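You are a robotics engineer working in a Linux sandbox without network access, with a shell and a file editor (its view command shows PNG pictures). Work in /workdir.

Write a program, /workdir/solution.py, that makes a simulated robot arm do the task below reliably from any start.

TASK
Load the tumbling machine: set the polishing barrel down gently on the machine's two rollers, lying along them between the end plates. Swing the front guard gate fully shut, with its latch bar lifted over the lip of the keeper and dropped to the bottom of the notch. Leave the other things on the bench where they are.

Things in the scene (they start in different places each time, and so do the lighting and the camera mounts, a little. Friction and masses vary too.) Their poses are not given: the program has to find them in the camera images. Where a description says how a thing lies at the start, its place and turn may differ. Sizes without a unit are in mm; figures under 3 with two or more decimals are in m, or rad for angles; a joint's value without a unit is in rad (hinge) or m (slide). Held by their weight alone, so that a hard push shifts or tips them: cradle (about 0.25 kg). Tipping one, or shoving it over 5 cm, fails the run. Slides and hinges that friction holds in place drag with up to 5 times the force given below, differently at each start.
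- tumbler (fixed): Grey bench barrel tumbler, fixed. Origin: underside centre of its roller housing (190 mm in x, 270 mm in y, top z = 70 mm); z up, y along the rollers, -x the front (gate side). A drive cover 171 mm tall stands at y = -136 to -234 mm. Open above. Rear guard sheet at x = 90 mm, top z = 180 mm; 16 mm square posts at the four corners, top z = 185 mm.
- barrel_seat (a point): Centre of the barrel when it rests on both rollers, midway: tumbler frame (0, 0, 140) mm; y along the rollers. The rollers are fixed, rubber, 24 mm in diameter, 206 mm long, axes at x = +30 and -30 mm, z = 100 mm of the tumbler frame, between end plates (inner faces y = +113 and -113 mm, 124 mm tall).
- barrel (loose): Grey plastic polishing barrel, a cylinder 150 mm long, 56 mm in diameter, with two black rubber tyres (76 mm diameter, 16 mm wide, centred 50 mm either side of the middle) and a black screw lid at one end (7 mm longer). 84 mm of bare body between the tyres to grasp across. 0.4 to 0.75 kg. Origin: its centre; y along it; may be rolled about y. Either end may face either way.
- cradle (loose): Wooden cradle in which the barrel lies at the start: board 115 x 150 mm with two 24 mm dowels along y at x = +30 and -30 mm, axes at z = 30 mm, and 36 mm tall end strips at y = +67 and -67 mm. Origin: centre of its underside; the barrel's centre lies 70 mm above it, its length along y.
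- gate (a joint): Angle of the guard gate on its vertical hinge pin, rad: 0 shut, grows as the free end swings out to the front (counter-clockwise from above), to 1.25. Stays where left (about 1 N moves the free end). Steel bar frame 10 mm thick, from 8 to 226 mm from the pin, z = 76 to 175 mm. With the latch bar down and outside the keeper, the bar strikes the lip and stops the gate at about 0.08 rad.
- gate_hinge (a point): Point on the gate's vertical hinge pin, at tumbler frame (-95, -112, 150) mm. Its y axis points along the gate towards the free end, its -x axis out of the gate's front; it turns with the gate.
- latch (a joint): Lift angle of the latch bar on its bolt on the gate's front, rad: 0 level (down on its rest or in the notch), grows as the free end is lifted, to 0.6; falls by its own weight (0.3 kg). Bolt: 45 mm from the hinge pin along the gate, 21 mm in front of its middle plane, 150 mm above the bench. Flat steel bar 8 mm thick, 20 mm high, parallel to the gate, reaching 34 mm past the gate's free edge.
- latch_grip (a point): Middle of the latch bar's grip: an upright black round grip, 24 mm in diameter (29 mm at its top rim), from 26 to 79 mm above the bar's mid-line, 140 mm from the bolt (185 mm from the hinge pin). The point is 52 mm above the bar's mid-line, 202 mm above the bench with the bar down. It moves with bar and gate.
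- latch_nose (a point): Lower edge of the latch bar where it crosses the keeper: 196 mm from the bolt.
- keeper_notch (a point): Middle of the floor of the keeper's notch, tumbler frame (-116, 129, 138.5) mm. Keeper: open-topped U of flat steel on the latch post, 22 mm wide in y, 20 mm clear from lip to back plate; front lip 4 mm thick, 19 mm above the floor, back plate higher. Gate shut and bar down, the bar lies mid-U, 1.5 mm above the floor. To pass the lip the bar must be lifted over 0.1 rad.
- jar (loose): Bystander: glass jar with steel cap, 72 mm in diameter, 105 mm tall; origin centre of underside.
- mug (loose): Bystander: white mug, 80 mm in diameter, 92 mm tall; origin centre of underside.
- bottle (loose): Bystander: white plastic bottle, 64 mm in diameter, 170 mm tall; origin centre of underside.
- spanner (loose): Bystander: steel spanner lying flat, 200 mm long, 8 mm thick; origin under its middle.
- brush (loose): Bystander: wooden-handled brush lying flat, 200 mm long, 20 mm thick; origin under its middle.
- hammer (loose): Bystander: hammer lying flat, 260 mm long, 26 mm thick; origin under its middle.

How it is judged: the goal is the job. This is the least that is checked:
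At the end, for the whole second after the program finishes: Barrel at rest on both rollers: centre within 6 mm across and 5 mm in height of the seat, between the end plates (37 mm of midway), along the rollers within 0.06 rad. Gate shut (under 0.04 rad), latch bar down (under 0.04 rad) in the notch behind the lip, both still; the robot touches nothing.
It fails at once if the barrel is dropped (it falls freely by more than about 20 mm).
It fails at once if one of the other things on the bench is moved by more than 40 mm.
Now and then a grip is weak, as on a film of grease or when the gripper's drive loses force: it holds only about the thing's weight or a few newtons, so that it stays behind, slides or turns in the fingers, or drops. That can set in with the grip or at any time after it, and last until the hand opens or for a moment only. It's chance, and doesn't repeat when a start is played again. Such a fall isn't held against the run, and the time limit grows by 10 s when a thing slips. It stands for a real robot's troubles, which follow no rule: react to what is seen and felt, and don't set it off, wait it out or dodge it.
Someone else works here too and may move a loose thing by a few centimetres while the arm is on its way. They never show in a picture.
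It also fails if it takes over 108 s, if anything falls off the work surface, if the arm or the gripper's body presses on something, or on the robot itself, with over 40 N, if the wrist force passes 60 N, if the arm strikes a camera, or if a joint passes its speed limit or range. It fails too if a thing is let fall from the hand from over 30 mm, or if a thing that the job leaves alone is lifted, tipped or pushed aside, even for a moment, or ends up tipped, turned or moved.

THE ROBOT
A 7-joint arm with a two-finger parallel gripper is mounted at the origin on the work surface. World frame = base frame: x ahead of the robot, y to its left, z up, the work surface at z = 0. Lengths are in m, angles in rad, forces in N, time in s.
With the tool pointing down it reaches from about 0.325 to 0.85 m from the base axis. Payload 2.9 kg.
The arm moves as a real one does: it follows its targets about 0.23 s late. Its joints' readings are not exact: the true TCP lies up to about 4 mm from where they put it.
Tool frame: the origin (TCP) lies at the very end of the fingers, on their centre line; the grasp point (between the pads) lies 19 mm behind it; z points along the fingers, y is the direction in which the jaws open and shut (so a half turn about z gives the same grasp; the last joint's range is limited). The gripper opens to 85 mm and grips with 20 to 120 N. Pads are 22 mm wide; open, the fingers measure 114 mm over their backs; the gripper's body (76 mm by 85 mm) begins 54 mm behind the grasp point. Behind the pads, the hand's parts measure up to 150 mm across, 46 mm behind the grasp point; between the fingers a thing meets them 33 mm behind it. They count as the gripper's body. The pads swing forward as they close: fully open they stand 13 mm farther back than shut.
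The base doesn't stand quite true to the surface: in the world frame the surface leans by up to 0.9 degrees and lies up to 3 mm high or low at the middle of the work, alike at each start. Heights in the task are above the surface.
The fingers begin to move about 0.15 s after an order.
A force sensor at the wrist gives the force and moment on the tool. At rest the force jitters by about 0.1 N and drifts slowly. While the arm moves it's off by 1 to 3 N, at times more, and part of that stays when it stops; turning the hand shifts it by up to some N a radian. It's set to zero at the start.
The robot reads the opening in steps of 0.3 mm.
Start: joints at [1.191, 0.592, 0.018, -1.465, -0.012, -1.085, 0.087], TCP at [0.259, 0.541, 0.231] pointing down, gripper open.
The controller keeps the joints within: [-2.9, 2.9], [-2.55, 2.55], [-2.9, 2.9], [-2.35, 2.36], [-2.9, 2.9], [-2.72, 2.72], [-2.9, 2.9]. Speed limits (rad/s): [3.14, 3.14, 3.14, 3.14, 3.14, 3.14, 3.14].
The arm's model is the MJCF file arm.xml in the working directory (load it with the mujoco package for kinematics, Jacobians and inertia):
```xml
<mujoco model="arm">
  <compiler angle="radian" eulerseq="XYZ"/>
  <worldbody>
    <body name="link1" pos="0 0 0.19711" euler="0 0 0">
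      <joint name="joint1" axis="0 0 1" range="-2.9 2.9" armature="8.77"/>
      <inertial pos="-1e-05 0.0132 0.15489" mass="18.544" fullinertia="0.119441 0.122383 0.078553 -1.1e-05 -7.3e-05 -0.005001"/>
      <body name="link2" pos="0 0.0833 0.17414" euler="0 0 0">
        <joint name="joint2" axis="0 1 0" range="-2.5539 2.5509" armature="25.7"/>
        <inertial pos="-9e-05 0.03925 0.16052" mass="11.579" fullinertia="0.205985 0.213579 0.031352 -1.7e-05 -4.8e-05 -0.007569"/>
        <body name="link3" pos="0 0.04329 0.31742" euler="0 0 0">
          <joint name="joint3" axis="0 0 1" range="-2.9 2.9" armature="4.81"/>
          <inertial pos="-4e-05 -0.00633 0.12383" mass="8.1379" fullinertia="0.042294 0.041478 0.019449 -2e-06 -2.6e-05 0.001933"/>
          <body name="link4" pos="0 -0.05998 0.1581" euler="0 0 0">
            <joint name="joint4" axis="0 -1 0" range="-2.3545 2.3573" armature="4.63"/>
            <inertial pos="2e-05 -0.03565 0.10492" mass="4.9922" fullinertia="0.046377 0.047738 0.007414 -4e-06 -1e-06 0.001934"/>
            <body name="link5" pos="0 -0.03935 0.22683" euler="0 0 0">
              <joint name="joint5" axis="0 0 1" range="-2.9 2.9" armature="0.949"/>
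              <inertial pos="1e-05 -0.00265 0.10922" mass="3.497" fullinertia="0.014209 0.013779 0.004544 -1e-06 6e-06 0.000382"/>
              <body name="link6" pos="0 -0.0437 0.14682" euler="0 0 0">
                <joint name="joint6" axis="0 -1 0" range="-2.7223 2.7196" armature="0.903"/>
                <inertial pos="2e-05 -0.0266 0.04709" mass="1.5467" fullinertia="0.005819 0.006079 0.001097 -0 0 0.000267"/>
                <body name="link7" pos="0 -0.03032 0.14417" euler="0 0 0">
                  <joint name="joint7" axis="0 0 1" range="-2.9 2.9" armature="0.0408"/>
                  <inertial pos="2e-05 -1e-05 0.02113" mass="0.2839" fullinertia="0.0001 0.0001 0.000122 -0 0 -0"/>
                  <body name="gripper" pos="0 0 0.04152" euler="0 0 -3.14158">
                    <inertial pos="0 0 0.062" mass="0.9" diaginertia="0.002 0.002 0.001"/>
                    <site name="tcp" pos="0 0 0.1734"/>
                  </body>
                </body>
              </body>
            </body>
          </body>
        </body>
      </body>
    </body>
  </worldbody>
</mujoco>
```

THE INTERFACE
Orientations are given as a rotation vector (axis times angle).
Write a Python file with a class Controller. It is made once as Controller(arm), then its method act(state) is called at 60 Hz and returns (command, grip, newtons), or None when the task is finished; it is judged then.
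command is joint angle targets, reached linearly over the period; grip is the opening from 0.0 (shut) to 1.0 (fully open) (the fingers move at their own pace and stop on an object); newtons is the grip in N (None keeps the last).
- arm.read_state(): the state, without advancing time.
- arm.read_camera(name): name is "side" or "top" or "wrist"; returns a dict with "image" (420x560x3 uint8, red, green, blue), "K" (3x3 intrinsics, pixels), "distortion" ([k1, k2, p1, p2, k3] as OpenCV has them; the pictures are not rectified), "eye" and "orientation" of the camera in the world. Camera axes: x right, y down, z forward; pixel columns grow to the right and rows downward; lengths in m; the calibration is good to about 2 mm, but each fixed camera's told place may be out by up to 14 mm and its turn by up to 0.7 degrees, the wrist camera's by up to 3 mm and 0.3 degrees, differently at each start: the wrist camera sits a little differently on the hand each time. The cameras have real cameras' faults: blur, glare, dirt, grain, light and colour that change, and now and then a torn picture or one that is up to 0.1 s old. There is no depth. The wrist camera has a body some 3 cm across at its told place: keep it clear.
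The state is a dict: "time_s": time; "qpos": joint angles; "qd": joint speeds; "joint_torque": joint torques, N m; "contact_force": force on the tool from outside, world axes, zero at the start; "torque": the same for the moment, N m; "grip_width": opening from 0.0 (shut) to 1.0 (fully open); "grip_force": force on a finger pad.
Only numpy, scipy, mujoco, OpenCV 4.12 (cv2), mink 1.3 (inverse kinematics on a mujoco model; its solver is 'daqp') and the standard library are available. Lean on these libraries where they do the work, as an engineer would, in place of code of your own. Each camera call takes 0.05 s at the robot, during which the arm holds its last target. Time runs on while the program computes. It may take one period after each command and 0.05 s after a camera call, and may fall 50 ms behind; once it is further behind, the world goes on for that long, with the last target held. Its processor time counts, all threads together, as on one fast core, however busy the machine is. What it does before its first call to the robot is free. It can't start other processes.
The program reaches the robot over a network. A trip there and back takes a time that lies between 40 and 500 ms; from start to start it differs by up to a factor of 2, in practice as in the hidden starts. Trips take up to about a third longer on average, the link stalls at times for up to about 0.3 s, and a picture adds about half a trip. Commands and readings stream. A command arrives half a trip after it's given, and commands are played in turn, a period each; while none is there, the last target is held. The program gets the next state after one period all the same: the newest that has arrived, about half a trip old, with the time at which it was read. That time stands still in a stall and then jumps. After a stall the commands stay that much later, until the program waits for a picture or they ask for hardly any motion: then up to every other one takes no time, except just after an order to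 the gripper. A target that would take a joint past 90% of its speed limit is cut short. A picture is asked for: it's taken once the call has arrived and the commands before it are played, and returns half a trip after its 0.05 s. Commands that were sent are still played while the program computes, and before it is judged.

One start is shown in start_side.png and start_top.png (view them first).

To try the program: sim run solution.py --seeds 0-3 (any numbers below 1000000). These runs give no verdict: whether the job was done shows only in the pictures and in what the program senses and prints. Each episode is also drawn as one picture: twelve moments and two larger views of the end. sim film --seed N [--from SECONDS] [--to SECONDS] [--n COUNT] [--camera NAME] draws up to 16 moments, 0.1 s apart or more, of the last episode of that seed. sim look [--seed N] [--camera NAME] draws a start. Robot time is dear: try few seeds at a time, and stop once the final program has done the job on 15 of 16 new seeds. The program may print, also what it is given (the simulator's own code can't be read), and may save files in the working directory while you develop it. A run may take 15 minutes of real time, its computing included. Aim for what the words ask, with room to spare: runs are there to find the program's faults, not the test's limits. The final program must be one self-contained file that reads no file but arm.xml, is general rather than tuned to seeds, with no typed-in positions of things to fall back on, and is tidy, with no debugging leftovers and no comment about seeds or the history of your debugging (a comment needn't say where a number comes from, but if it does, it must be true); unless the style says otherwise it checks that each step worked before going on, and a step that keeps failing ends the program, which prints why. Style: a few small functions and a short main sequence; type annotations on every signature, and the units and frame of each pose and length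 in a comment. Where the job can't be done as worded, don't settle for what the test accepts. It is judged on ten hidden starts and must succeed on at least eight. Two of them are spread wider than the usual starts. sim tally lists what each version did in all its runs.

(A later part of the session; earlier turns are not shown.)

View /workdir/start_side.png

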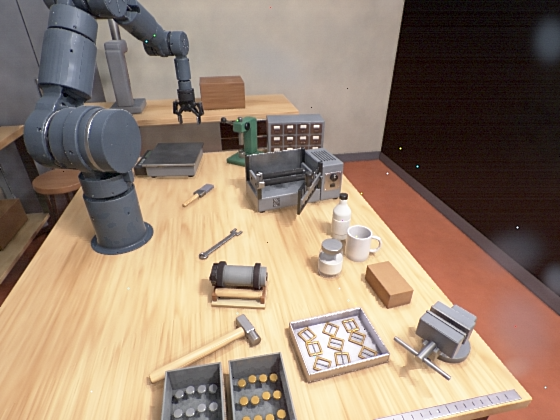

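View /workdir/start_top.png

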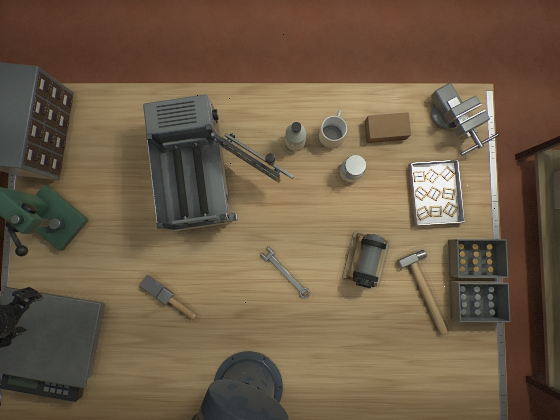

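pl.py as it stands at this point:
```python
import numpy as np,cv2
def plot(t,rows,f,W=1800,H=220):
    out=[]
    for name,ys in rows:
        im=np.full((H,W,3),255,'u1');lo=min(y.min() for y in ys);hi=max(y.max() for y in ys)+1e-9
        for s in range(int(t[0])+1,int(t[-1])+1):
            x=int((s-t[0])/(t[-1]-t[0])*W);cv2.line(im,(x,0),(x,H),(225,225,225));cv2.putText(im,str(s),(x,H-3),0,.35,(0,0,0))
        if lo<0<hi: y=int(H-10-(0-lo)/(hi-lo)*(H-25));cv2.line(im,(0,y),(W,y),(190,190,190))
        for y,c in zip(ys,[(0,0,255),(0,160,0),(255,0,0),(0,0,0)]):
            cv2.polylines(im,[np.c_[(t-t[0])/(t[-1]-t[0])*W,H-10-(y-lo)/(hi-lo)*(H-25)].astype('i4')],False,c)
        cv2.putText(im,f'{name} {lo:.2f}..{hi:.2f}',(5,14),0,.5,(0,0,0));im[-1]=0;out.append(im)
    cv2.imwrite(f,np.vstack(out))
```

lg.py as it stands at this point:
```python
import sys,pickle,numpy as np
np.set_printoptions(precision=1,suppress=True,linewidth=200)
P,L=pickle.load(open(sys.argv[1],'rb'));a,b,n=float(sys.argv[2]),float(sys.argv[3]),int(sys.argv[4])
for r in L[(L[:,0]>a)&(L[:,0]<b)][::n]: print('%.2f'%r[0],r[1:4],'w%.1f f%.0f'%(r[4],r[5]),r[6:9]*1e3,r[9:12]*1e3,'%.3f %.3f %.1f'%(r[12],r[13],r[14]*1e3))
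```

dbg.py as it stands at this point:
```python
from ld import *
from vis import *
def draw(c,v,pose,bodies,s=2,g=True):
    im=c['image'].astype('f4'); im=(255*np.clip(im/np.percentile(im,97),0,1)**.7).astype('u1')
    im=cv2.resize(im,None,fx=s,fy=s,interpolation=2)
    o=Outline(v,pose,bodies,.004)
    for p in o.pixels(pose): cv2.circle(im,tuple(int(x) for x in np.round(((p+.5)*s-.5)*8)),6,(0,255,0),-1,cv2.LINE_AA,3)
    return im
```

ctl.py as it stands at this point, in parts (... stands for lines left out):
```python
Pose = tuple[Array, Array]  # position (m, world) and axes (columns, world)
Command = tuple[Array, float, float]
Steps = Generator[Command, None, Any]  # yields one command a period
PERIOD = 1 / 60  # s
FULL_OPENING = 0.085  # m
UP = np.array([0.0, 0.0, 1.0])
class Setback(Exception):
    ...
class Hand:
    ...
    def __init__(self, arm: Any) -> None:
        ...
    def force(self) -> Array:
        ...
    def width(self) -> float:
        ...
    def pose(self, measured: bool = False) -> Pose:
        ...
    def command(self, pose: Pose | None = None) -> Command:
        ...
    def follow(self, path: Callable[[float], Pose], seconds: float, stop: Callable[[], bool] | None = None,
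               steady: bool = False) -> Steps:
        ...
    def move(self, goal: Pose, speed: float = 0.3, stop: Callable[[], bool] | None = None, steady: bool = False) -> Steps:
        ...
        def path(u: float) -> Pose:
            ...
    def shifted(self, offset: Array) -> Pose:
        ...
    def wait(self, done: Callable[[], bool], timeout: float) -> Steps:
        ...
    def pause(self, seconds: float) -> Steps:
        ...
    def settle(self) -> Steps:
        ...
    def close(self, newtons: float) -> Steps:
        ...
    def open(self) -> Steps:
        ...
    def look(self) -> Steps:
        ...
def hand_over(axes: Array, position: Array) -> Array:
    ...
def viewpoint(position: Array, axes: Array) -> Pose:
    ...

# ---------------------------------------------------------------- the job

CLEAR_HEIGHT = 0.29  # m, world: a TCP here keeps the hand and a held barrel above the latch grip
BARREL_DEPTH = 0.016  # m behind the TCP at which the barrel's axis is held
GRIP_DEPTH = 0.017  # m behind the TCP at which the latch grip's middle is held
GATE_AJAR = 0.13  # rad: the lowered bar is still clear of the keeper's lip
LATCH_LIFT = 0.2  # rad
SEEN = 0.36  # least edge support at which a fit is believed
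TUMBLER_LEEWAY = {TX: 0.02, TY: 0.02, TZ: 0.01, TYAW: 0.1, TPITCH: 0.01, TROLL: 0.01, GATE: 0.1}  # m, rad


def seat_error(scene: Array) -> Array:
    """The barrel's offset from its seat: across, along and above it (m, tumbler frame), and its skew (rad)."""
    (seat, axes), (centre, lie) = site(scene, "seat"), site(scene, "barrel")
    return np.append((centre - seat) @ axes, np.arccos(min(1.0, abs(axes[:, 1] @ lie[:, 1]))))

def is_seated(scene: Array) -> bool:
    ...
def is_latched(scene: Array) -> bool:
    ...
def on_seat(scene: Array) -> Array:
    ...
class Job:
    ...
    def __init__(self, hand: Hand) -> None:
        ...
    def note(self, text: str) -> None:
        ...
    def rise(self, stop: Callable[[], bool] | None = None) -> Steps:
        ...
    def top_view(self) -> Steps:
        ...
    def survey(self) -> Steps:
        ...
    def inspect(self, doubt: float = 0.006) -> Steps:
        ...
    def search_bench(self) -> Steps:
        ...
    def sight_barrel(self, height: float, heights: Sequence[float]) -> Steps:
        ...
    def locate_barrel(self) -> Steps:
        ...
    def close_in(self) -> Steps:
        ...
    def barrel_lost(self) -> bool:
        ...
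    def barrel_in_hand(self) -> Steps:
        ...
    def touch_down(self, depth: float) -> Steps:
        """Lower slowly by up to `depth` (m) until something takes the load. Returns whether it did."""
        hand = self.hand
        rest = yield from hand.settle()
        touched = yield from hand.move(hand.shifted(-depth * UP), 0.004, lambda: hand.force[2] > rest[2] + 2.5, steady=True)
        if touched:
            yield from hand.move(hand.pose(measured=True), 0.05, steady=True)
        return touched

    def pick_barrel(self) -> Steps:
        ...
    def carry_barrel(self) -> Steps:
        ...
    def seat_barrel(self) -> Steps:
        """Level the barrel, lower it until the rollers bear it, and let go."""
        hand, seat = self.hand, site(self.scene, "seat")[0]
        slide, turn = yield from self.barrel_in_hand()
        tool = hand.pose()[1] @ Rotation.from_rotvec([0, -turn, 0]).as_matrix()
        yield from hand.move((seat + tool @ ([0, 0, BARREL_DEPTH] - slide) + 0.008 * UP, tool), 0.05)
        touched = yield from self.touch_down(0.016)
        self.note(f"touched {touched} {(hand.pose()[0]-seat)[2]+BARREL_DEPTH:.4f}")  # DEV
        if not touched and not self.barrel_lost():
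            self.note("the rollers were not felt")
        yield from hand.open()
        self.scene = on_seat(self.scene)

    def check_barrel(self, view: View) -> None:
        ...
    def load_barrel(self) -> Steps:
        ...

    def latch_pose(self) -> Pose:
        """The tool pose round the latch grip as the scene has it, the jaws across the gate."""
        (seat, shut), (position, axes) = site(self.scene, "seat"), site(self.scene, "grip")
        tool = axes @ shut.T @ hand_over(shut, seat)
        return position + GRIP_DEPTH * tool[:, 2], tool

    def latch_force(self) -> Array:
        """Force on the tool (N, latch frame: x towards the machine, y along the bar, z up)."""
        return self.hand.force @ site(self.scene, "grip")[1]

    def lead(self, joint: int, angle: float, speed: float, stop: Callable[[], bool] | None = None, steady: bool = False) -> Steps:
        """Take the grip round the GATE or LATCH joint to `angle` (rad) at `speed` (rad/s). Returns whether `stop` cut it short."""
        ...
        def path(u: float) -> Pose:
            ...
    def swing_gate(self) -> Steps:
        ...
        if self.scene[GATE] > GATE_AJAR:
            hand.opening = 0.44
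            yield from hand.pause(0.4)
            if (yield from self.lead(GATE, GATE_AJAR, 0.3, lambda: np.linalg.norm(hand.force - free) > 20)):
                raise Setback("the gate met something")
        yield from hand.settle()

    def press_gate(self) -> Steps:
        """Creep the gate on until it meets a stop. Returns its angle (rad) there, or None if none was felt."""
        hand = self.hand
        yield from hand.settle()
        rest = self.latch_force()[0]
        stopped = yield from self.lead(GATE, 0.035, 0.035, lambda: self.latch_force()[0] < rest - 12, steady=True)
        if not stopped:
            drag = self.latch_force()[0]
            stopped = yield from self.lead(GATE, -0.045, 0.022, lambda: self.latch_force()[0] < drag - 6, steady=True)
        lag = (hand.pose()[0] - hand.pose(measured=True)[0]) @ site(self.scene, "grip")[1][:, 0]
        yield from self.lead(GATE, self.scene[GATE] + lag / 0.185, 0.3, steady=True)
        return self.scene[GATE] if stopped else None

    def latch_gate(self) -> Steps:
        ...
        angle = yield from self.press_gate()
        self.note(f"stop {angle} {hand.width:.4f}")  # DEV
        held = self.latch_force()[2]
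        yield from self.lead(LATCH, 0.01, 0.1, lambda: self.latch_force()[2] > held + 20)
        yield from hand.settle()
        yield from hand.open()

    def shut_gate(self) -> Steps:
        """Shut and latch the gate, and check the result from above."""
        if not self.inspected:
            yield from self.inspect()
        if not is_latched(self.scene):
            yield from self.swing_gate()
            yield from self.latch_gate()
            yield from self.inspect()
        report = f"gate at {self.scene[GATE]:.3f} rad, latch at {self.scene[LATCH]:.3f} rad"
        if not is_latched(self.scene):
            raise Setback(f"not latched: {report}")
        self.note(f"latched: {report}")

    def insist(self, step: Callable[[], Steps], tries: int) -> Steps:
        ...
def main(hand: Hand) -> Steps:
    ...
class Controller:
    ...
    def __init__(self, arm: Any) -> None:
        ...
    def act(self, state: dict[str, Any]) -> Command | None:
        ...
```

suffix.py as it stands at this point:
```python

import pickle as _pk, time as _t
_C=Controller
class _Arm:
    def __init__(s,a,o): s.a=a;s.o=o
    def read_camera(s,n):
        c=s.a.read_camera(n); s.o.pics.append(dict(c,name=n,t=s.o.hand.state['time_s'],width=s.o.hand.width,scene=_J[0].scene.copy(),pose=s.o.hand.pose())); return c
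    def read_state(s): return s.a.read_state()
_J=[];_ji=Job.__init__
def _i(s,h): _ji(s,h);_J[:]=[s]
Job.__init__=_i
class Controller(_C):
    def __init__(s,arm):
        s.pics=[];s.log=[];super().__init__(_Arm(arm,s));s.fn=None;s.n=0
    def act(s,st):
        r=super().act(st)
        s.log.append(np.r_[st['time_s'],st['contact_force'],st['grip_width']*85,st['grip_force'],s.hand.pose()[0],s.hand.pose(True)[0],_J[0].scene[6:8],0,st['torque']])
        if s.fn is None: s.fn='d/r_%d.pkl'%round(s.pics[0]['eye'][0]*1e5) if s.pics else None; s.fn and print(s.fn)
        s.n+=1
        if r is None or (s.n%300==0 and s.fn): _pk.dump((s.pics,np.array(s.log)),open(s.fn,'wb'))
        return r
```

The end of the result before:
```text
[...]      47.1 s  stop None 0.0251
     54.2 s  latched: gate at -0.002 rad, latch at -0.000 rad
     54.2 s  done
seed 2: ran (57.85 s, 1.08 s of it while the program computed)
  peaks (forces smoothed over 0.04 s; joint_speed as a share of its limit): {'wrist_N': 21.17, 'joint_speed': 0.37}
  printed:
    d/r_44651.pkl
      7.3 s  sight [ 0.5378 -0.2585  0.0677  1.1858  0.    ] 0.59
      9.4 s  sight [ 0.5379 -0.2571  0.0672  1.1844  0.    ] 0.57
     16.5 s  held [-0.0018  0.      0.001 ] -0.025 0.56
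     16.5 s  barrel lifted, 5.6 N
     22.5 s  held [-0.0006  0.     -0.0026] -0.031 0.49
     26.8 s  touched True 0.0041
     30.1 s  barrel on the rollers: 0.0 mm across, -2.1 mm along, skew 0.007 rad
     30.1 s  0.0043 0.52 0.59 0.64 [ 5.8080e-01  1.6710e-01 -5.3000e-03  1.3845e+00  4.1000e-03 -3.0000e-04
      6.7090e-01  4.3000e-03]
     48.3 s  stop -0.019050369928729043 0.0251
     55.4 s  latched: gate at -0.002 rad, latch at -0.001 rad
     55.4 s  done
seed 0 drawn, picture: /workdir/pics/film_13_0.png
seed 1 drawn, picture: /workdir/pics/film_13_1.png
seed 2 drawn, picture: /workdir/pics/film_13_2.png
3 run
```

```bash
cd /workdir; cat > pf.py <<'E'
import sys,pickle
from pl import *
rows=[];T=None
a,b=float(sys.argv[1]),float(sys.argv[2])
for f in sys.argv[3:]:
    P,L=pickle.load(open(f,'rb'));t=np.arange(a,b,.02);g=lambda i:np.interp(t,L[:,0],L[:,i])
    rows+=[('F',[g(1),g(2),g(3)]),('z cmd/meas',[np.minimum(g(8),.24)*1e3,np.minimum(g(11),.24)*1e3]),('y cmd/meas',[g(7)*1e3,g(10)*1e3]),('w,f,gate*100',[g(4),g(5),np.minimum(g(12),.5)*100])]
plot(t,rows,'d/m.png',H=160)
E
python pf.py 21 54 d/r_45612.pkl d/r_42803.pkl d/r_44651.pkl; python lg.py d/r_42803.pkl 43 51 10
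```

View /workdir/d/m.png

View /workdir/pics/film_13_1.png

```text
43.02 [-12.4  -7.7   8.1] w25.1 f17 [564.8  75.1 207.7] [566.6  67.  207.9] 0.045 0.200 0.0
43.17 [-13.6  -7.6   9.4] w25.1 f17 [564.5  76.1 207.7] [566.2  67.8 207.9] 0.040 0.200 0.0
43.35 [-15.   -8.4  10.5] w25.1 f17 [564.1  77.  207.7] [565.8  68.7 207.8] 0.034 0.200 0.0
43.51 [-16.1  -8.5  11.6] w25.1 f17 [563.9  77.6 207.7] [565.4  69.5 207.8] 0.031 0.200 0.0
43.66 [-16.7  -9.1  12.3] w25.1 f17 [563.7  78.2 207.7] [565.1  70.3 207.7] 0.027 0.200 0.0
43.84 [-15.6  -8.2  10.8] w25.1 f17 [563.5  78.8 207.7] [564.5  71.4 207.7] 0.023 0.200 0.0
44.02 [-17.   -8.7  12.3] w25.1 f17 [563.3  79.4 207.7] [564.2  72.2 207.6] 0.020 0.200 0.0
44.17 [-16.8  -8.9  12.4] w25.1 f17 [563.1  80.  207.7] [564.   72.9 207.6] 0.016 0.200 0.0
44.34 [-17.8  -9.2  12.9] w25.1 f17 [562.9  80.6 207.7] [563.7  73.4 207.5] 0.012 0.200 0.0
44.51 [-18.6  -9.2  13.7] w25.1 f17 [562.7  81.2 207.7] [563.5  74.  207.5] 0.009 0.200 0.0
44.63 [-19.2  -9.5  14. ] w25.1 f17 [562.5  81.8 207.7] [563.3  74.4 207.5] 0.005 0.200 0.0
44.78 [-19.2  -9.9  13.9] w25.1 f17 [562.2  82.4 207.7] [563.2  74.8 207.4] 0.001 0.200 0.0
45.02 [-20.2 -10.1  14.9] w25.1 f17 [562.1  83.1 207.7] [562.9  75.6 207.4] -0.002 0.200 0.0
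45.17 [-21.2 -10.2  15.6] w25.1 f17 [561.9  83.7 207.7] [562.6  76.2 207.4] -0.006 0.200 0.0
45.35 [-21.2 -10.5  15.8] w25.1 f17 [561.7  84.3 207.7] [562.5  76.7 207.3] -0.010 0.200 0.0
45.51 [-22.  -10.6  16.2] w25.1 f17 [561.5  84.9 207.7] [562.2  77.3 207.3] -0.013 0.200 0.0
45.68 [-20.  -10.1  14.3] w25.1 f17 [561.3  85.5 207.7] [561.8  78.1 207.2] -0.017 0.200 0.0
45.78 [-20.2 -10.1  14.8] w25.1 f17 [561.1  86.1 207.7] [561.7  78.4 207.2] -0.021 0.200 0.0
46.02 [-21.4 -10.2  15.5] w25.1 f17 [560.9  86.7 207.7] [561.3  79.3 207.2] -0.024 0.200 0.0
46.18 [-22.1 -10.3  15.9] w25.1 f17 [560.7  87.4 207.7] [561.1  79.9 207.1] -0.028 0.200 0.0
46.34 [-22.6 -10.3  16.4] w25.1 f17 [560.5  88.  207.7] [560.9  80.4 207.1] -0.031 0.200 0.0
46.50 [-23.4 -10.3  17.3] w25.1 f17 [560.4  88.6 207.7] [560.7  81.  207.1] -0.035 0.200 0.0
46.66 [-22.7 -11.   16.6] w25.1 f17 [560.2  89.2 207.7] [560.6  81.5 207. ] -0.039 0.200 0.0
46.83 [-22.  -12.8  16.4] w25.1 f18 [560.   89.8 207.7] [560.6  81.5 207. ] -0.042 0.200 0.0
47.02 [-20.9 -14.3  15.8] w25.1 f18 [560.6  87.9 207.7] [560.7  81.6 207. ] -0.031 0.200 0.0
47.16 [-20.2 -15.8  15.3] w25.1 f18 [562.3  82.3 207.7] [560.7  81.7 207. ] 0.002 0.200 0.0
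47.34 [-19.  -17.8  14.8] w25.1 f18 [562.2  82.3 207.5] [560.8  81.7 207. ] 0.002 0.199 0.0
47.52 [-17.6 -17.6  13.7] w25.1 f18 [561.9  82.2 206.8] [560.8  81.8 207. ] 0.002 0.193 0.0
47.68 [-17.7 -18.1  13.6] w25.1 f18 [561.3  82.1 205.4] [560.8  81.8 207. ] 0.002 0.183 0.0
47.85 [-17.3 -18.1  13.7] w25.1 f18 [560.3  81.9 203.3] [560.8  81.7 207.1] 0.002 0.167 0.0
48.01 [-14.5 -18.   12.2] w25.1 f18 [559.1  81.7 200.5] [560.7  81.6 206.8] 0.002 0.146 0.0
48.18 [ -5.2 -16.5   3.9] w25.1 f18 [557.9  81.5 197.3] [558.6  81.2 204.8] 0.002 0.122 0.0
48.33 [ -7.8 -15.6   5.5] w25.1 f18 [556.6  81.2 193.9] [557.8  80.9 203.2] 0.002 0.096 0.0
48.50 [ -7.5 -15.2   4.9] w25.1 f18 [555.5  81.  190.5] [557.2  80.9 201.5] 0.002 0.071 0.0
48.64 [ -7.6 -15.    4.3] w25.1 f18 [554.5  80.8 187.4] [556.4  80.7 199.4] 0.002 0.049 0.0
48.82 [ -6.9 -13.9   3.6] w25.1 f18 [553.8  80.7 185. ] [555.3  80.6 196.2] 0.002 0.032 0.0
49.02 [ -6.  -13.4   2.7] w25.1 f18 [553.3  80.6 183.3] [554.1  80.4 192.2] 0.002 0.019 0.0
49.18 [ -5.6 -12.8   1.9] w25.1 f18 [553.1  80.5 182.3] [553.1  80.2 188.9] 0.002 0.012 0.0
49.34 [-5.8 -9.6  1.3] w25.1 f18 [553.   80.5 182. ] [552.4  80.  186. ] 0.002 0.010 0.0
49.52 [-5.1 -9.8  1. ] w25.1 f18 [553.   80.5 182. ] [551.7  80.  183.2] 0.002 0.010 0.0
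49.67 [-5.1 -9.4  0.1] w25.1 f18 [553.   80.5 182. ] [551.3  79.9 181.5] 0.002 0.010 0.0
49.83 [-4.4 -8.8  0.3] w25.1 f18 [553.   80.5 182. ] [551.   79.9 180.2] 0.002 0.010 0.0
50.02 [-4.5 -8.5  0.4] w25.1 f18 [553.   80.5 182. ] [550.9  79.9 179.6] 0.002 0.010 0.0
50.12 [-4.7 -8.7  0.4] w25.1 f18 [553.   80.5 182. ] [550.8  79.9 179.4] 0.002 0.010 0.0
50.35 [-4.8 -8.6  0.5] w25.1 f18 [553.   80.5 182. ] [550.8  79.8 179.3] 0.002 0.010 0.0
50.50 [-4.7 -8.6  0.7] w25.1 f18 [553.   80.5 182. ] [550.7  79.8 179.2] 0.002 0.010 0.0
50.66 [-4.8 -8.5  0.7] w25.1 f18 [553.   80.5 182. ] [550.7  79.8 179.2] 0.002 0.010 0.0
50.85 [-4.7 -8.5  0.7] w25.1 f18 [553.   80.5 182. ] [550.7  79.8 179.2] 0.002 0.010 0.0
```

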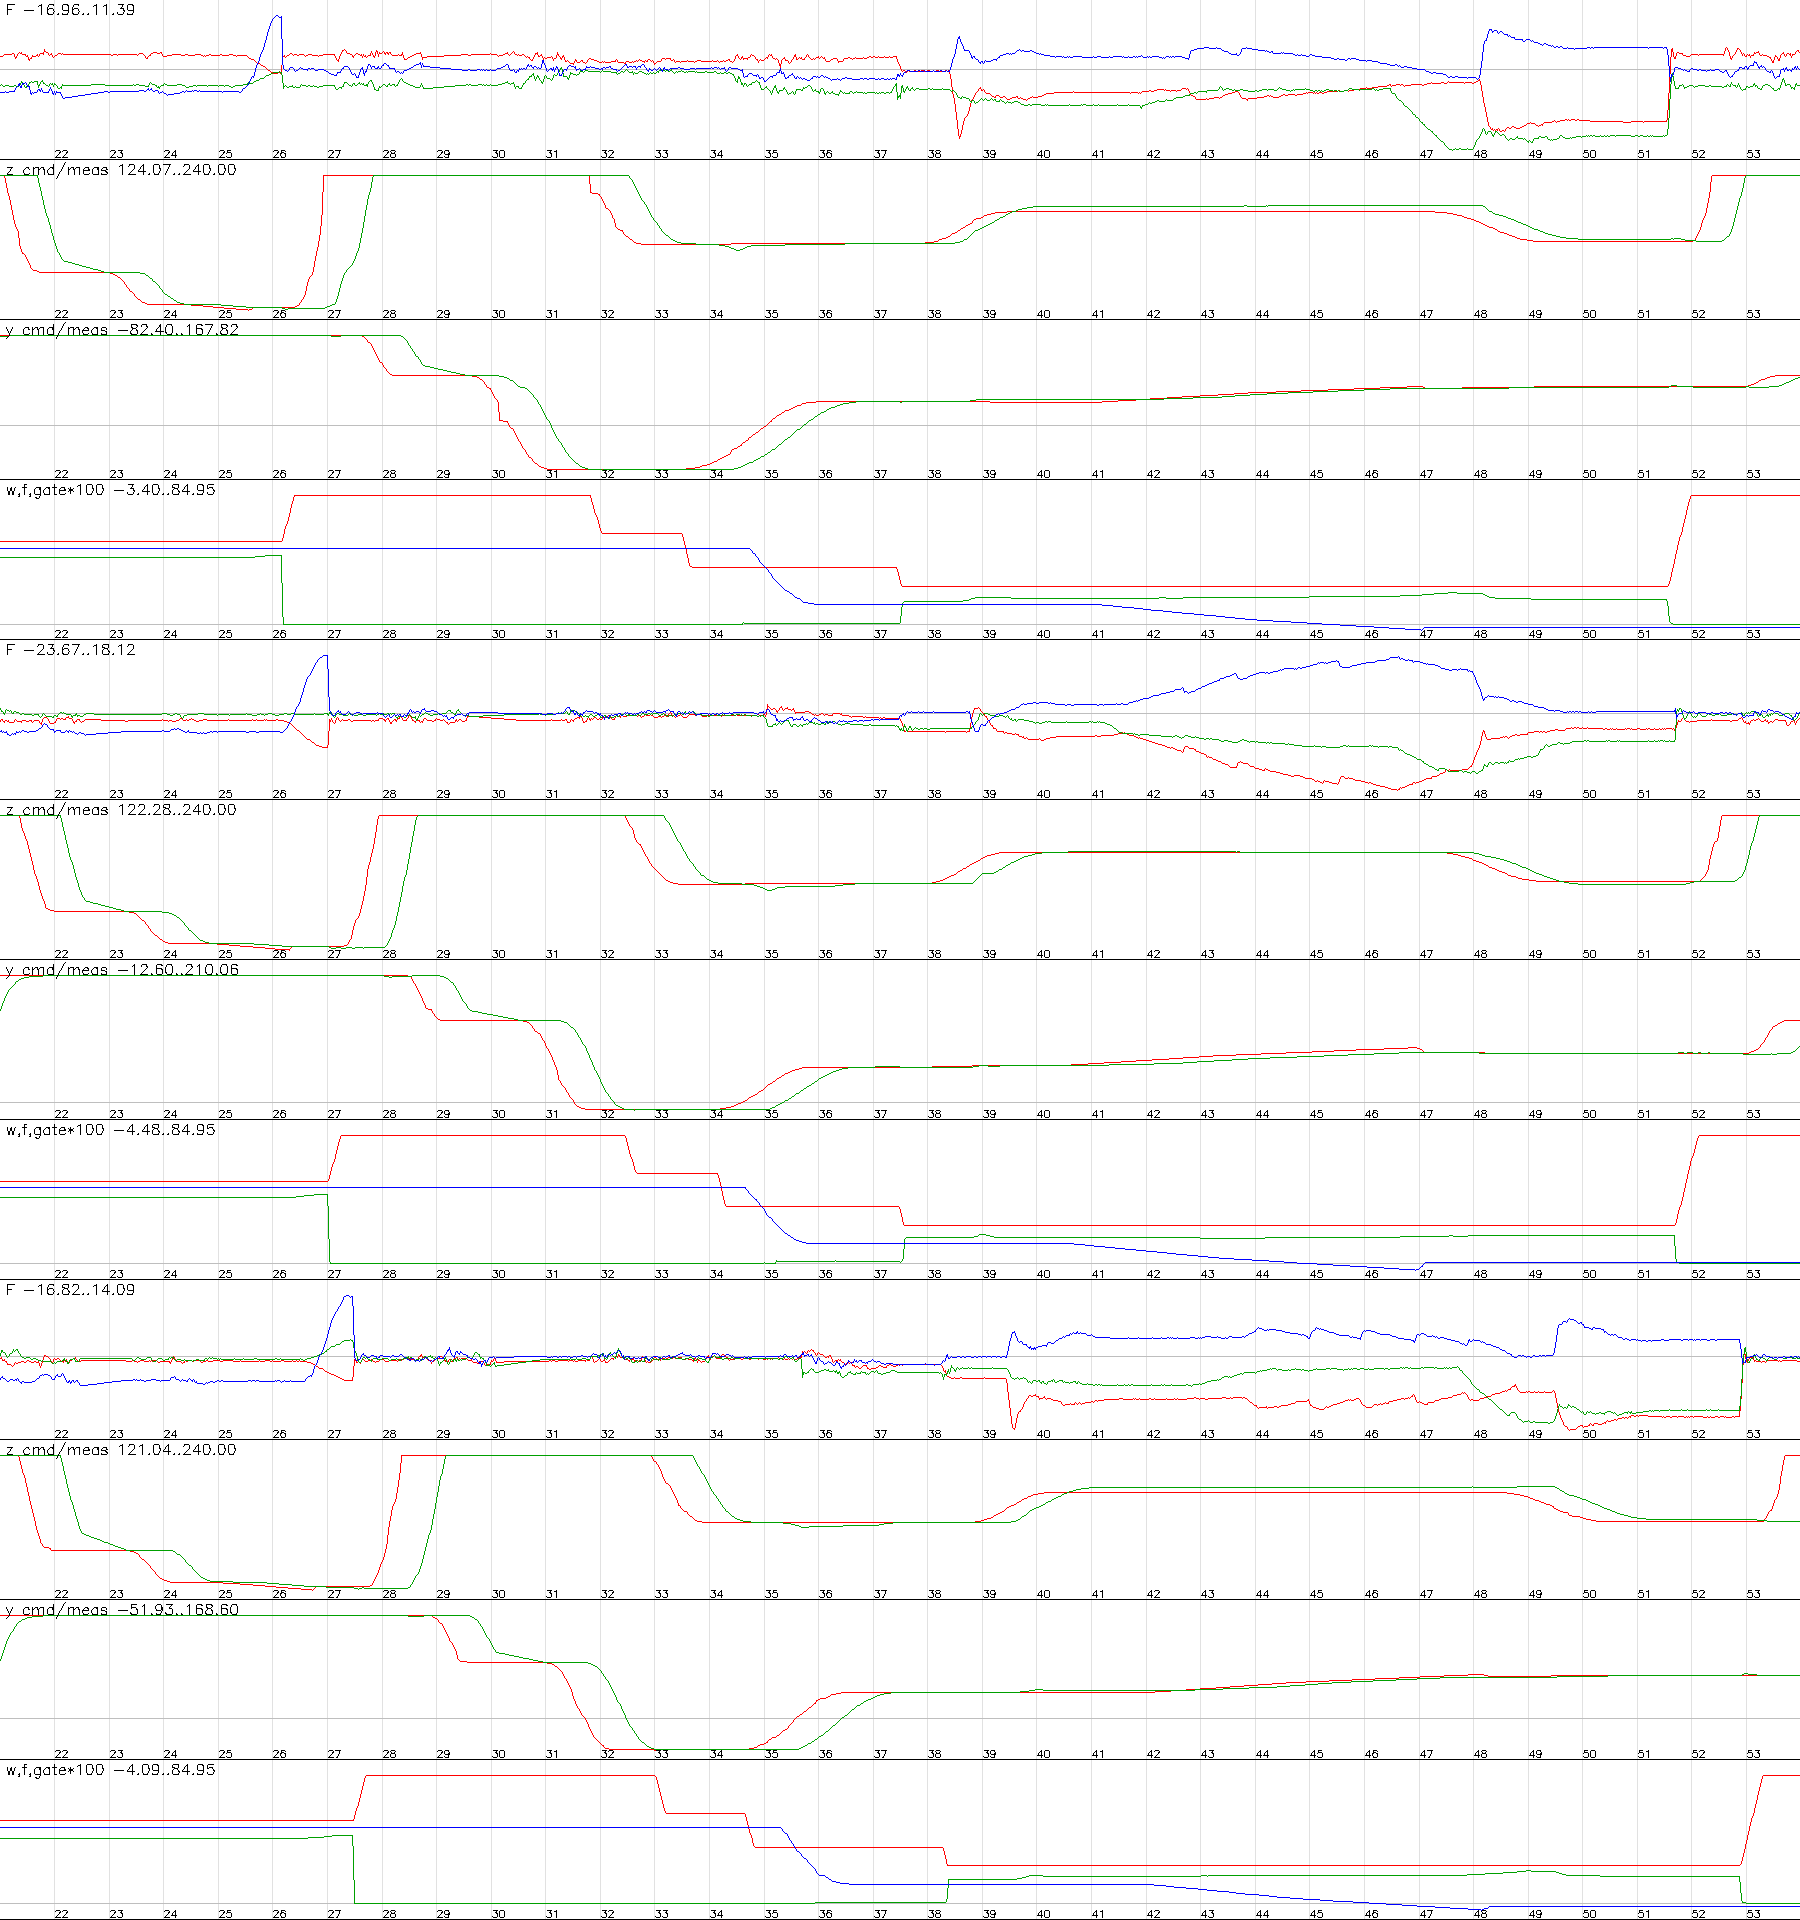

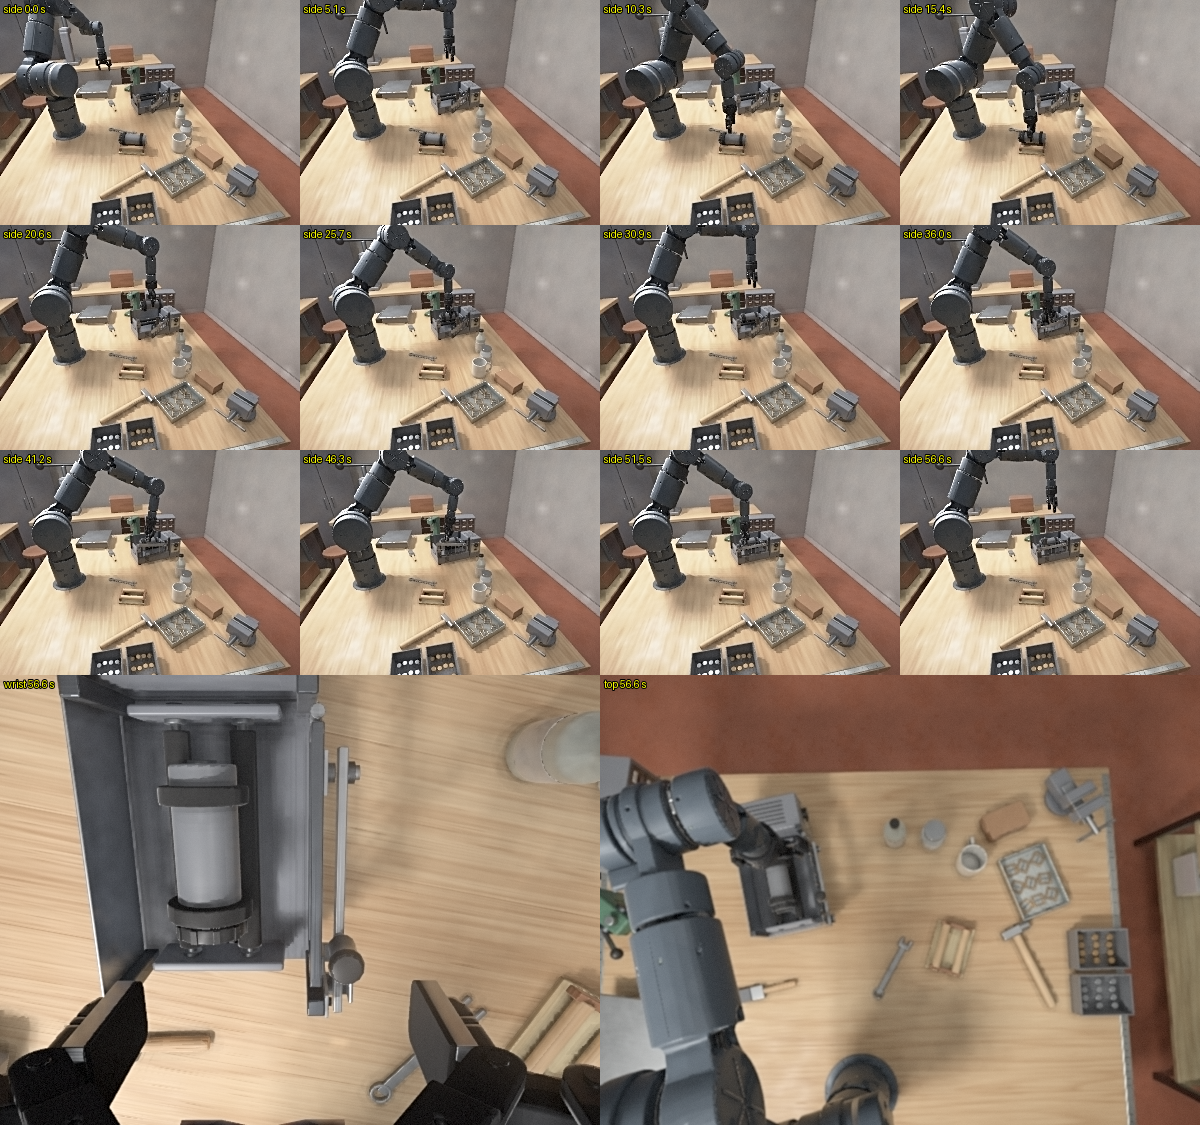

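```bash
cd /workdir; python - <<'E'
s=open('ctl.py').read()
a=s.index('    def latch_force');b=s.index('    def lead(')
s=s[:a]+'''    def latch_force(self) -> tuple[float, float]:
        """The forces (N) with which the grip holds the hand back from shutting the gate and from lowering the bar."""
        force = self.hand.force @ site(self.scene, "grip")[1]
        return -force[0], force @ LIFT_DIRECTION

    def gate_reached(self) -> float:
        """The gate's angle (rad) going by where the hand is measured to be; under load it lags its target."""
        lag = (self.hand.pose()[0] - self.hand.pose(measured=True)[0]) @ site(self.scene, "grip")[1][:, 0]
        return self.scene[GATE] + lag / GRIP_RADIUS

'''+s[b:]
a=s.index('    def press_gate');b=s.index('    def shut_gate')
s=s[:a]+'''    def check_latch_held(self) -> None:
        """Raise a setback unless the fingers stand at the latch grip's diameter."""
        if not 0.021 < self.hand.width < 0.033:
            raise Setback("the fingers do not hold the latch grip")

    def press_gate(self) -> Steps:
        """Creep the gate past the lip and on until its stop is felt."""
        rest = self.latch_force()[0]
        yield from self.lead(GATE, -0.1, 0.035, lambda: self.latch_force()[0] > rest + 12 or self.gate_reached() < 0.04, steady=True)
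        if self.gate_reached() < 0.04:
            drag = self.latch_force()[0]
            yield from self.lead(GATE, -0.1, 0.022, lambda: self.latch_force()[0] > drag + 5 or self.gate_reached() < -0.05, steady=True)
        yield from self.lead(GATE, self.gate_reached(), 0.3, steady=True)

    def latch_gate(self) -> Steps:
        """Lift the latch by its grip, press the gate on to its stop, lower the bar into the notch and let go."""
        hand = self.hand
        yield from hand.close(20)
        self.check_latch_held()
        yield from self.lead(LATCH, LATCH_LIFT, 0.15)
        view = yield from hand.look()
        self.check_latch_held()
        yield from self.press_gate()
        self.note(f"stop {self.scene[GATE]:.3f} {hand.width:.4f}")  # DEV
        self.check_latch_held()
        held = self.latch_force()[1]
        r = yield from self.lead(LATCH, 0.01, 0.1, lambda: self.latch_force()[1] > held + 12)
        self.note(f"lowered {r}")  # DEV
        yield from hand.settle()
        yield from hand.open()

'''+s[b:]
s=s.replace("LATCH_LIFT = 0.2  # rad\n","LATCH_LIFT = 0.2  # rad\nGRIP_RADIUS = 0.185  # m from the hinge pin\nLIFT_DIRECTION = np.array([0, -0.47, 0.88])  # latch frame: how the grip's rim moves as the bar is lifted\n")
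s=s.replace("+ 0.008 * UP, tool), 0.05)\n        touched = yield from self.touch_down(0.016)","+ 0.011 * UP, tool), 0.05)\n        touched = yield from self.touch_down(0.018)").replace("-depth * UP), 0.004,","-depth * UP), 0.0035,")
open('ctl.py','w').write(s)
E
sed -i 's/_J\[0\].scene\[6:8\],0,/_J[0].scene[6:8],0,_J[0].latch_force(),/' suffix.py
cat vis.py ctl.py suffix.py > dev.py; sim run dev.py --seeds 3-8 | grep -v "^ *[0-9.e+-]* [0-9.e+-]*\]"
```

```bash
cd /workdir; for s in $(seq 12 59); do p=$(sim look --seed $s --camera top | awk '{print $2}'); mv $p d/top$s.png; done; cat > t9.py <<'E'
from dbg import *
c0=dict(D[0][0][0]);c0['eye']=np.array([.45,-.12,1.297]);c0['orientation']=np.array([-2.18,2.18,-.09]);O=[]
for s in range(60):
    c=dict(c0,image=cv2.imread(f'd/top{s}.png')[...,::-1].copy());v=View(c);p=spot_tumbler(v,changed(np.zeros(13),{BZ:-1}));B=spot_barrel(v,p,2);b=find_gate(v,B[0])
    print(s,p[[0,1,3]],round(b[GATE],2),round(support(v,p,[1]),2),b[[8,9,11]],[round(support(v,x,[4]),2) for x in B])
    O.append(draw(c,v,b,[1,2,3,4],1)[70:330,110:450])
mont(O[12:],6,'d/m2.png')
E
OPENBLAS_NUM_THREADS=1 python t9.py
```

```text
seed 3: ran (57.38 s, 1.07 s of it while the program computed)
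  peaks (forces smoothed over 0.04 s; joint_speed as a share of its limit): {'wrist_N': 22.91, 'joint_speed': 0.35}
  printed:
    d/r_45962.pkl
      7.4 s  sight [ 0.4145 -0.2579  0.0688  1.1569  0.    ] 0.70
      9.4 s  sight [ 0.4152 -0.2574  0.0707  1.1578  0.    ] 0.65
     16.4 s  held [-0.0007  0.      0.0015] -0.022 0.58
     16.4 s  barrel lifted, 7.0 N
     22.4 s  held [ 0.0001 -0.      0.0002] -0.010 0.56
     27.4 s  touched True 0.0048
     30.7 s  barrel on the rollers: -0.1 mm across, -1.4 mm along, skew 0.016 rad
     30.7 s  0.0040 0.54 0.64 0.63 [ 5.6790e-01  1.6490e-01 -3.1000e-03  1.6029e+00  1.1700e-02 -4.7000e-03
     48.0 s  stop -0.010 0.0247
     50.3 s  lowered False
     55.0 s  latched: gate at -0.002 rad, latch at 0.000 rad
     55.0 s  done
seed 4: ran (55.24 s, 1.14 s of it while the program computed)
  peaks (forces smoothed over 0.04 s; joint_speed as a share of its limit): {'wrist_N': 18.07, 'joint_speed': 0.37}
  printed:
    d/r_43219.pkl
      7.1 s  sight [ 0.5287 -0.2731  0.0661  1.2013  0.    ] 0.69
      9.0 s  sight [ 0.5292 -0.2728  0.066   1.2037  0.    ] 0.63
     15.2 s  held [-0.0018 -0.      0.0014] -0.031 0.58
     15.2 s  barrel lifted, 4.8 N
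     21.1 s  held [-0.0006  0.     -0.0002] -0.028 0.61
     26.3 s  touched True 0.0018
     29.4 s  barrel on the rollers: -0.5 mm across, -2.0 mm along, skew 0.006 rad
     29.4 s  0.0019 0.64 0.60 0.64 [ 0.6387  0.1825 -0.0047  1.3864 -0.005  -0.0102  0.6691 -0.002 ]
     46.3 s  stop -0.018 0.0247
     48.6 s  lowered False
     53.2 s  latched: gate at 0.002 rad, latch at 0.003 rad
     53.2 s  done
seed 5: ran (56.32 s, 1.12 s of it while the program computed)
  peaks (forces smoothed over 0.04 s; joint_speed as a share of its limit): {'wrist_N': 16.27, 'joint_speed': 0.37}
  printed:
    d/r_44381.pkl
      7.4 s  sight [ 0.5665 -0.3756  0.066   1.5603  0.    ] 0.57
      9.3 s  sight [ 0.567  -0.3739  0.0652  1.5566  0.    ] 0.49
     15.4 s  held [ 0.0001  0.     -0.0052] -0.079 0.50
     15.4 s  barrel lifted, 5.7 N
     21.9 s  held [-0.0006  0.     -0.0005] -0.023 0.51
     26.2 s  touched True 0.0047
     29.3 s  barrel on the rollers: 0.3 mm across, -1.7 mm along, skew 0.005 rad
     29.3 s  0.0047 0.53 0.62 0.63 [ 6.2940e-01  1.9710e-01 -6.8000e-03  1.4711e+00 -1.5000e-03  3.4000e-03
      6.7140e-01  3.0000e-04]
     47.2 s  stop -0.013 0.0247
     49.5 s  lowered False
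     54.0 s  latched: gate at -0.004 rad, latch at -0.001 rad
     54.0 s  done
seed 6: ran (59.61 s, 1.05 s of it while the program computed)
  peaks (forces smoothed over 0.04 s; joint_speed as a share of its limit): {'wrist_N': 19.32, 'joint_speed': 0.33}
  printed:
    d/r_46725.pkl
      8.0 s  sight [ 0.4828 -0.4119  0.0719  1.1677  0.    ] 0.64
     10.1 s  sight [ 0.4835 -0.4117  0.0722  1.1744  0.    ] 0.53
     17.3 s  held [-0.0016  0.      0.002 ] -0.033 0.50
     17.3 s  barrel lifted, 4.3 N
     24.0 s  held [-0.001   0.      0.0009] -0.029 0.50
     29.0 s  touched True 0.0051
     32.3 s  barrel on the rollers: -0.3 mm across, -0.6 mm along, skew 0.002 rad
     32.3 s  0.0024 0.57 0.61 0.62 [ 6.0470e-01  1.7180e-01 -6.0000e-04  1.5134e+00  1.6000e-03 -1.2900e-02
     50.1 s  stop -0.025 0.0251
     52.4 s  lowered False
     57.2 s  latched: gate at -0.001 rad, latch at 0.002 rad
     57.2 s  done
seed 7: ran (57.98 s, 0.88 s of it while the program computed)
  peaks (forces smoothed over 0.04 s; joint_speed as a share of its limit): {'wrist_N': 18.65, 'joint_speed': 0.38}
  printed:
    d/r_42492.pkl
      7.4 s  sight [ 0.5618 -0.3049  0.0669  1.3527  0.    ] 0.62
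      9.4 s  sight [ 0.563  -0.3036  0.0683  1.3577  0.    ] 0.58
     16.4 s  held [-0.0009 -0.      0.0014] -0.024 0.52
     16.4 s  barrel lifted, 6.6 N
     22.6 s  held [ 0.0002 -0.     -0.    ] -0.018 0.55
     27.4 s  touched True 0.0050
     30.7 s  barrel on the rollers: -0.2 mm across, -0.8 mm along, skew 0.011 rad
     30.7 s  0.0020 0.57 0.62 0.66 [ 6.0090e-01  2.0310e-01 -4.1000e-03  1.6113e+00  9.2000e-03 -3.9000e-03
     48.6 s  stop -0.010 0.0247
     50.9 s  lowered False
     55.7 s  latched: gate at 0.002 rad, latch at -0.001 rad
     55.7 s  done
seed 8: ran (55.41 s, 0.79 s of it while the program computed)
  peaks (forces smoothed over 0.04 s; joint_speed as a share of its limit): {'wrist_N': 26.08, 'joint_speed': 0.37}
  printed:
    d/r_46336.pkl
      7.4 s  sight [ 0.3639 -0.3266  0.0714 -1.4295 -0.    ] 0.69
      9.2 s  sight [ 0.3645 -0.3252  0.0708 -1.4266 -0.    ] 0.62
     15.6 s  held [-0.0006 -0.      0.0002] -0.033 0.57
     15.6 s  barrel lifted, 5.4 N
     21.8 s  held [-0.0004 -0.     -0.001 ] -0.031 0.56
     26.6 s  touched True 0.0036
     29.8 s  barrel on the rollers: -0.2 mm across, -2.5 mm along, skew 0.004 rad
     29.8 s  0.0047 0.68 0.61 0.69 [ 5.9780e-01  1.8120e-01 -4.5000e-03  1.6538e+00 -3.3000e-03 -6.9000e-03
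     46.5 s  stop -0.013 0.0251
     48.8 s  lowered False
     53.4 s  latched: gate at -0.005 rad, latch at 0.001 rad
     53.4 s  done
seed 3 drawn, picture: /workdir/pics/film_19_3.png
seed 4 drawn, picture: /workdir/pics/film_19_4.png
seed 5 drawn, picture: /workdir/pics/film_19_5.png
seed 6 drawn, picture: /workdir/pics/film_19_6.png
seed 7 drawn, picture: /workdir/pics/film_19_7.png
seed 8 drawn, picture: /workdir/pics/film_19_8.png
6 run
```

```text
0 [0.6131 0.1837 1.3532] 0.91 0.54 [ 0.5005 -0.3858  1.6051] [0.62, 0.21]
1 [0.5919 0.21   1.7829] 0.61 0.58 [ 0.4142 -0.2744  1.2905] [0.58, 0.27]
2 [0.5881 0.1756 1.3682] 0.68 0.48 [ 0.5367 -0.2475  1.1703] [0.54, 0.24]
3 [0.5934 0.1414 1.5795] 0.66 0.59 [ 0.4288 -0.2755  1.1279] [0.61, 0.29]
4 [0.6304 0.1648 1.3613] 0.67 0.57 [ 0.5161 -0.2838  1.1805] [0.57, 0.26]
5 [0.6307 0.2087 1.4797] 0.69 0.57 [ 0.5728 -0.3672  1.5707] [0.59, 0.23]
6 [0.6005 0.1818 1.5014] 0.47 0.5 [ 0.4725 -0.4043  1.1621] [0.53, 0.22]
7 [0.6115 0.1855 1.5833] 0.76 0.66 [ 0.5559 -0.3259  1.3348] [0.59, 0.2]
8 [0.6082 0.1977 1.625 ] 0.66 0.59 [ 0.3601 -0.3071 -1.455 ] [0.58, 0.16]
9 [0.6211 0.1703 1.7106] 0.45 0.43 [ 0.5937 -0.2598 -0.806 ] [0.48, 0.22]
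10 [0.6424 0.1654 1.6629] 0.58 0.59 [ 0.5604 -0.3876 -1.1953] [0.62, 0.23]
11 [0.6263 0.1428 1.418 ] 0.52 0.54 [ 0.4404 -0.4175  1.5508] [0.5, 0.25]
12 [0.5845 0.2194 1.4116] 0.54 0.58 [ 0.4794 -0.2805  1.5008] [0.64, 0.24]
13 [0.633  0.1997 1.4733] 0.47 0.51 [ 0.4722 -0.2682  0.9077] [0.48, 0.17]
14 [0.6556 0.1826 1.705 ] 0.78 0.6 [ 0.4502 -0.456   1.1941] [0.51, 0.21]
15 [0.611  0.1925 1.711 ] 0.87 0.61 [ 0.4372 -0.3458  1.3879] [0.58, 0.25]
16 [0.6214 0.1793 1.693 ] 0.67 0.51 [ 0.4953 -0.3594  1.2122] [0.51, 0.22]
17 [0.6427 0.1452 1.4914] 0.5 0.62 [0.0605 0.4794 0.7638] [0.25, 0.27]
18 [0.6211 0.177  1.3608] 0.9 0.58 [ 0.5394 -0.4097 -1.2862] [0.63, 0.25]
19 [0.5883 0.2194 1.3693] 0.68 0.61 [ 0.4766 -0.3073  1.3548] [0.61, 0.24]
20 [0.5969 0.1952 1.3653] 0.66 0.57 [ 0.5486 -0.4433  0.9651] [0.55, 0.19]
21 [0.622  0.2078 1.4995] 0.65 0.61 [ 0.4738 -0.2198 -1.3204] [0.6, 0.29]
22 [0.5906 0.1541 1.6379] 0.71 0.62 [ 0.527  -0.3248 -1.2463] [0.61, 0.6]
23 [0.5935 0.175  1.5033] 0.91 0.6 [ 0.6389 -0.3174  1.4832] [0.55, 0.29]
24 [0.5729 0.1377 1.6884] 0.62 0.61 [ 0.5927 -0.3716  1.5489] [0.62, 0.48]
25 [0.5851 0.1506 1.5365] 0.62 0.54 [ 0.5634 -0.3166 -1.0082] [0.53, 0.26]
26 [0.6134 0.1544 1.6426] 0.93 0.62 [ 0.55   -0.2622  0.9548] [0.58, 0.29]
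27 [0.6437 0.1529 1.4699] 0.88 0.65 [ 0.5544 -0.2332  1.6237] [0.56, 0.27]
28 [0.5561 0.176  1.6054] 0.71 0.59 [ 0.446  -0.3568 -1.1677] [0.61, 0.25]
29 [0.5584 0.1653 1.4911] 0.94 0.57 [ 0.5024 -0.4362  1.517 ] [0.6, 0.36]
30 [0.6043 0.2124 1.5528] 0.63 0.64 [ 0.5884 -0.342   1.4578] [0.61, 0.23]
31 [0.6275 0.1684 1.5271] 0.82 0.5 [ 0.4936 -0.2958  1.2672] [0.44, 0.21]
32 [0.5867 0.1948 1.5179] 0.76 0.56 [ 0.5206 -0.2234 -1.4696] [0.6, 0.55]
33 [0.6215 0.1982 1.6809] 0.8 0.59 [ 0.5408 -0.3287 -1.3457] [0.62, 0.31]
34 [0.6317 0.1787 1.472 ] 0.68 0.65 [ 0.5519 -0.4081  1.3379] [0.57, 0.18]
35 [0.5803 0.1612 1.426 ] 0.64 0.58 [ 0.4618 -0.3567 -1.1302] [0.59, 0.2]
36 [0.5868 0.1999 1.5128] 0.81 0.55 [ 0.6202 -0.2305 -1.1871] [0.49, 0.27]
37 [0.6034 0.1764 1.6724] 0.59 0.57 [ 0.536  -0.462   1.0051] [0.57, 0.23]
38 [0.6276 0.1498 1.6028] 0.82 0.64 [ 0.5441 -0.3585  1.2273] [0.55, 0.25]
39 [0.6006 0.1912 1.4898] 0.56 0.63 [ 0.5718 -0.301   1.6484] [0.47, 0.25]
40 [0.5519 0.1623 1.4162] 0.59 0.56 [ 0.4285 -0.3649  1.6567] [0.63, 0.23]
41 [0.6569 0.2063 1.7055] 0.64 0.61 [ 0.5083 -0.3797 -1.2845] [0.56, 0.28]
42 [0.6512 0.1967 1.6205] 0.77 0.58 [ 0.5238 -0.2191 -1.2061] [0.59, 0.24]
43 [0.6255 0.1599 1.6999] 0.61 0.61 [ 0.4038 -0.2474  1.6627] [0.68, 0.24]
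44 [0.5585 0.1661 1.8028] 0.93 0.55 [ 0.4248 -0.2684  1.3784] [0.62, 0.21]
45 [0.6254 0.1914 1.538 ] 0.66 0.6 [ 0.4232 -0.2235  1.5889] [0.61, 0.25]
46 [0.6196 0.1652 1.4287] 0.93 0.6 [ 0.5107 -0.2315 -0.9406] [0.65, 0.26]
47 [0.6289 0.1975 1.4267] 0.73 0.51 [ 0.5997 -0.4231 -1.3831] [0.57, 0.17]
48 [0.6145 0.1748 1.6288] 0.69 0.61 [ 0.4415 -0.381   1.3292] [0.63, 0.53]
49 [0.5835 0.1754 1.6347] 0.64 0.61 [ 0.5116 -0.4937 -1.1313] [0.62, 0.46]
50 [0.6327 0.2168 1.7718] 0.64 0.6 [ 0.465  -0.2935  1.6489] [0.65, 0.25]
51 [0.6352 0.1675 1.4287] 0.53 0.61 [ 0.5299 -0.3896 -1.4543] [0.61, 0.22]
52 [0.6004 0.1999 1.3541] 0.53 0.61 [ 0.4525 -0.3647  1.1549] [0.63, 0.28]
53 [0.5749 0.2193 1.7744] 0.78 0.63 [ 0.4699 -0.3899 -1.3958] [0.64, 0.17]
54 [0.591  0.1858 1.6114] 0.53 0.61 [ 0.5525 -0.395   1.3996] [0.62, 0.23]
55 [0.6504 0.1992 1.4356] 0.47 0.57 [ 0.5537 -0.2088 -1.1401] [0.61, 0.23]
56 [0.621  0.1592 1.6955] 0.88 0.62 [ 0.4148 -0.2652  1.1634] [0.59, 0.22]
57 [0.6144 0.1717 1.6151] 0.55 0.63 [ 0.5258 -0.3547  1.516 ] [0.6, 0.21]
58 [0.5748 0.1782 1.4107] 0.93 0.58 [ 0.4213 -0.2484  1.4335] [0.59, 0.26]
59 [0.568  0.1783 1.5574] 0.62 0.46 [ 0.4394 -0.4029  0.9494] [0.62, 0.3]
```

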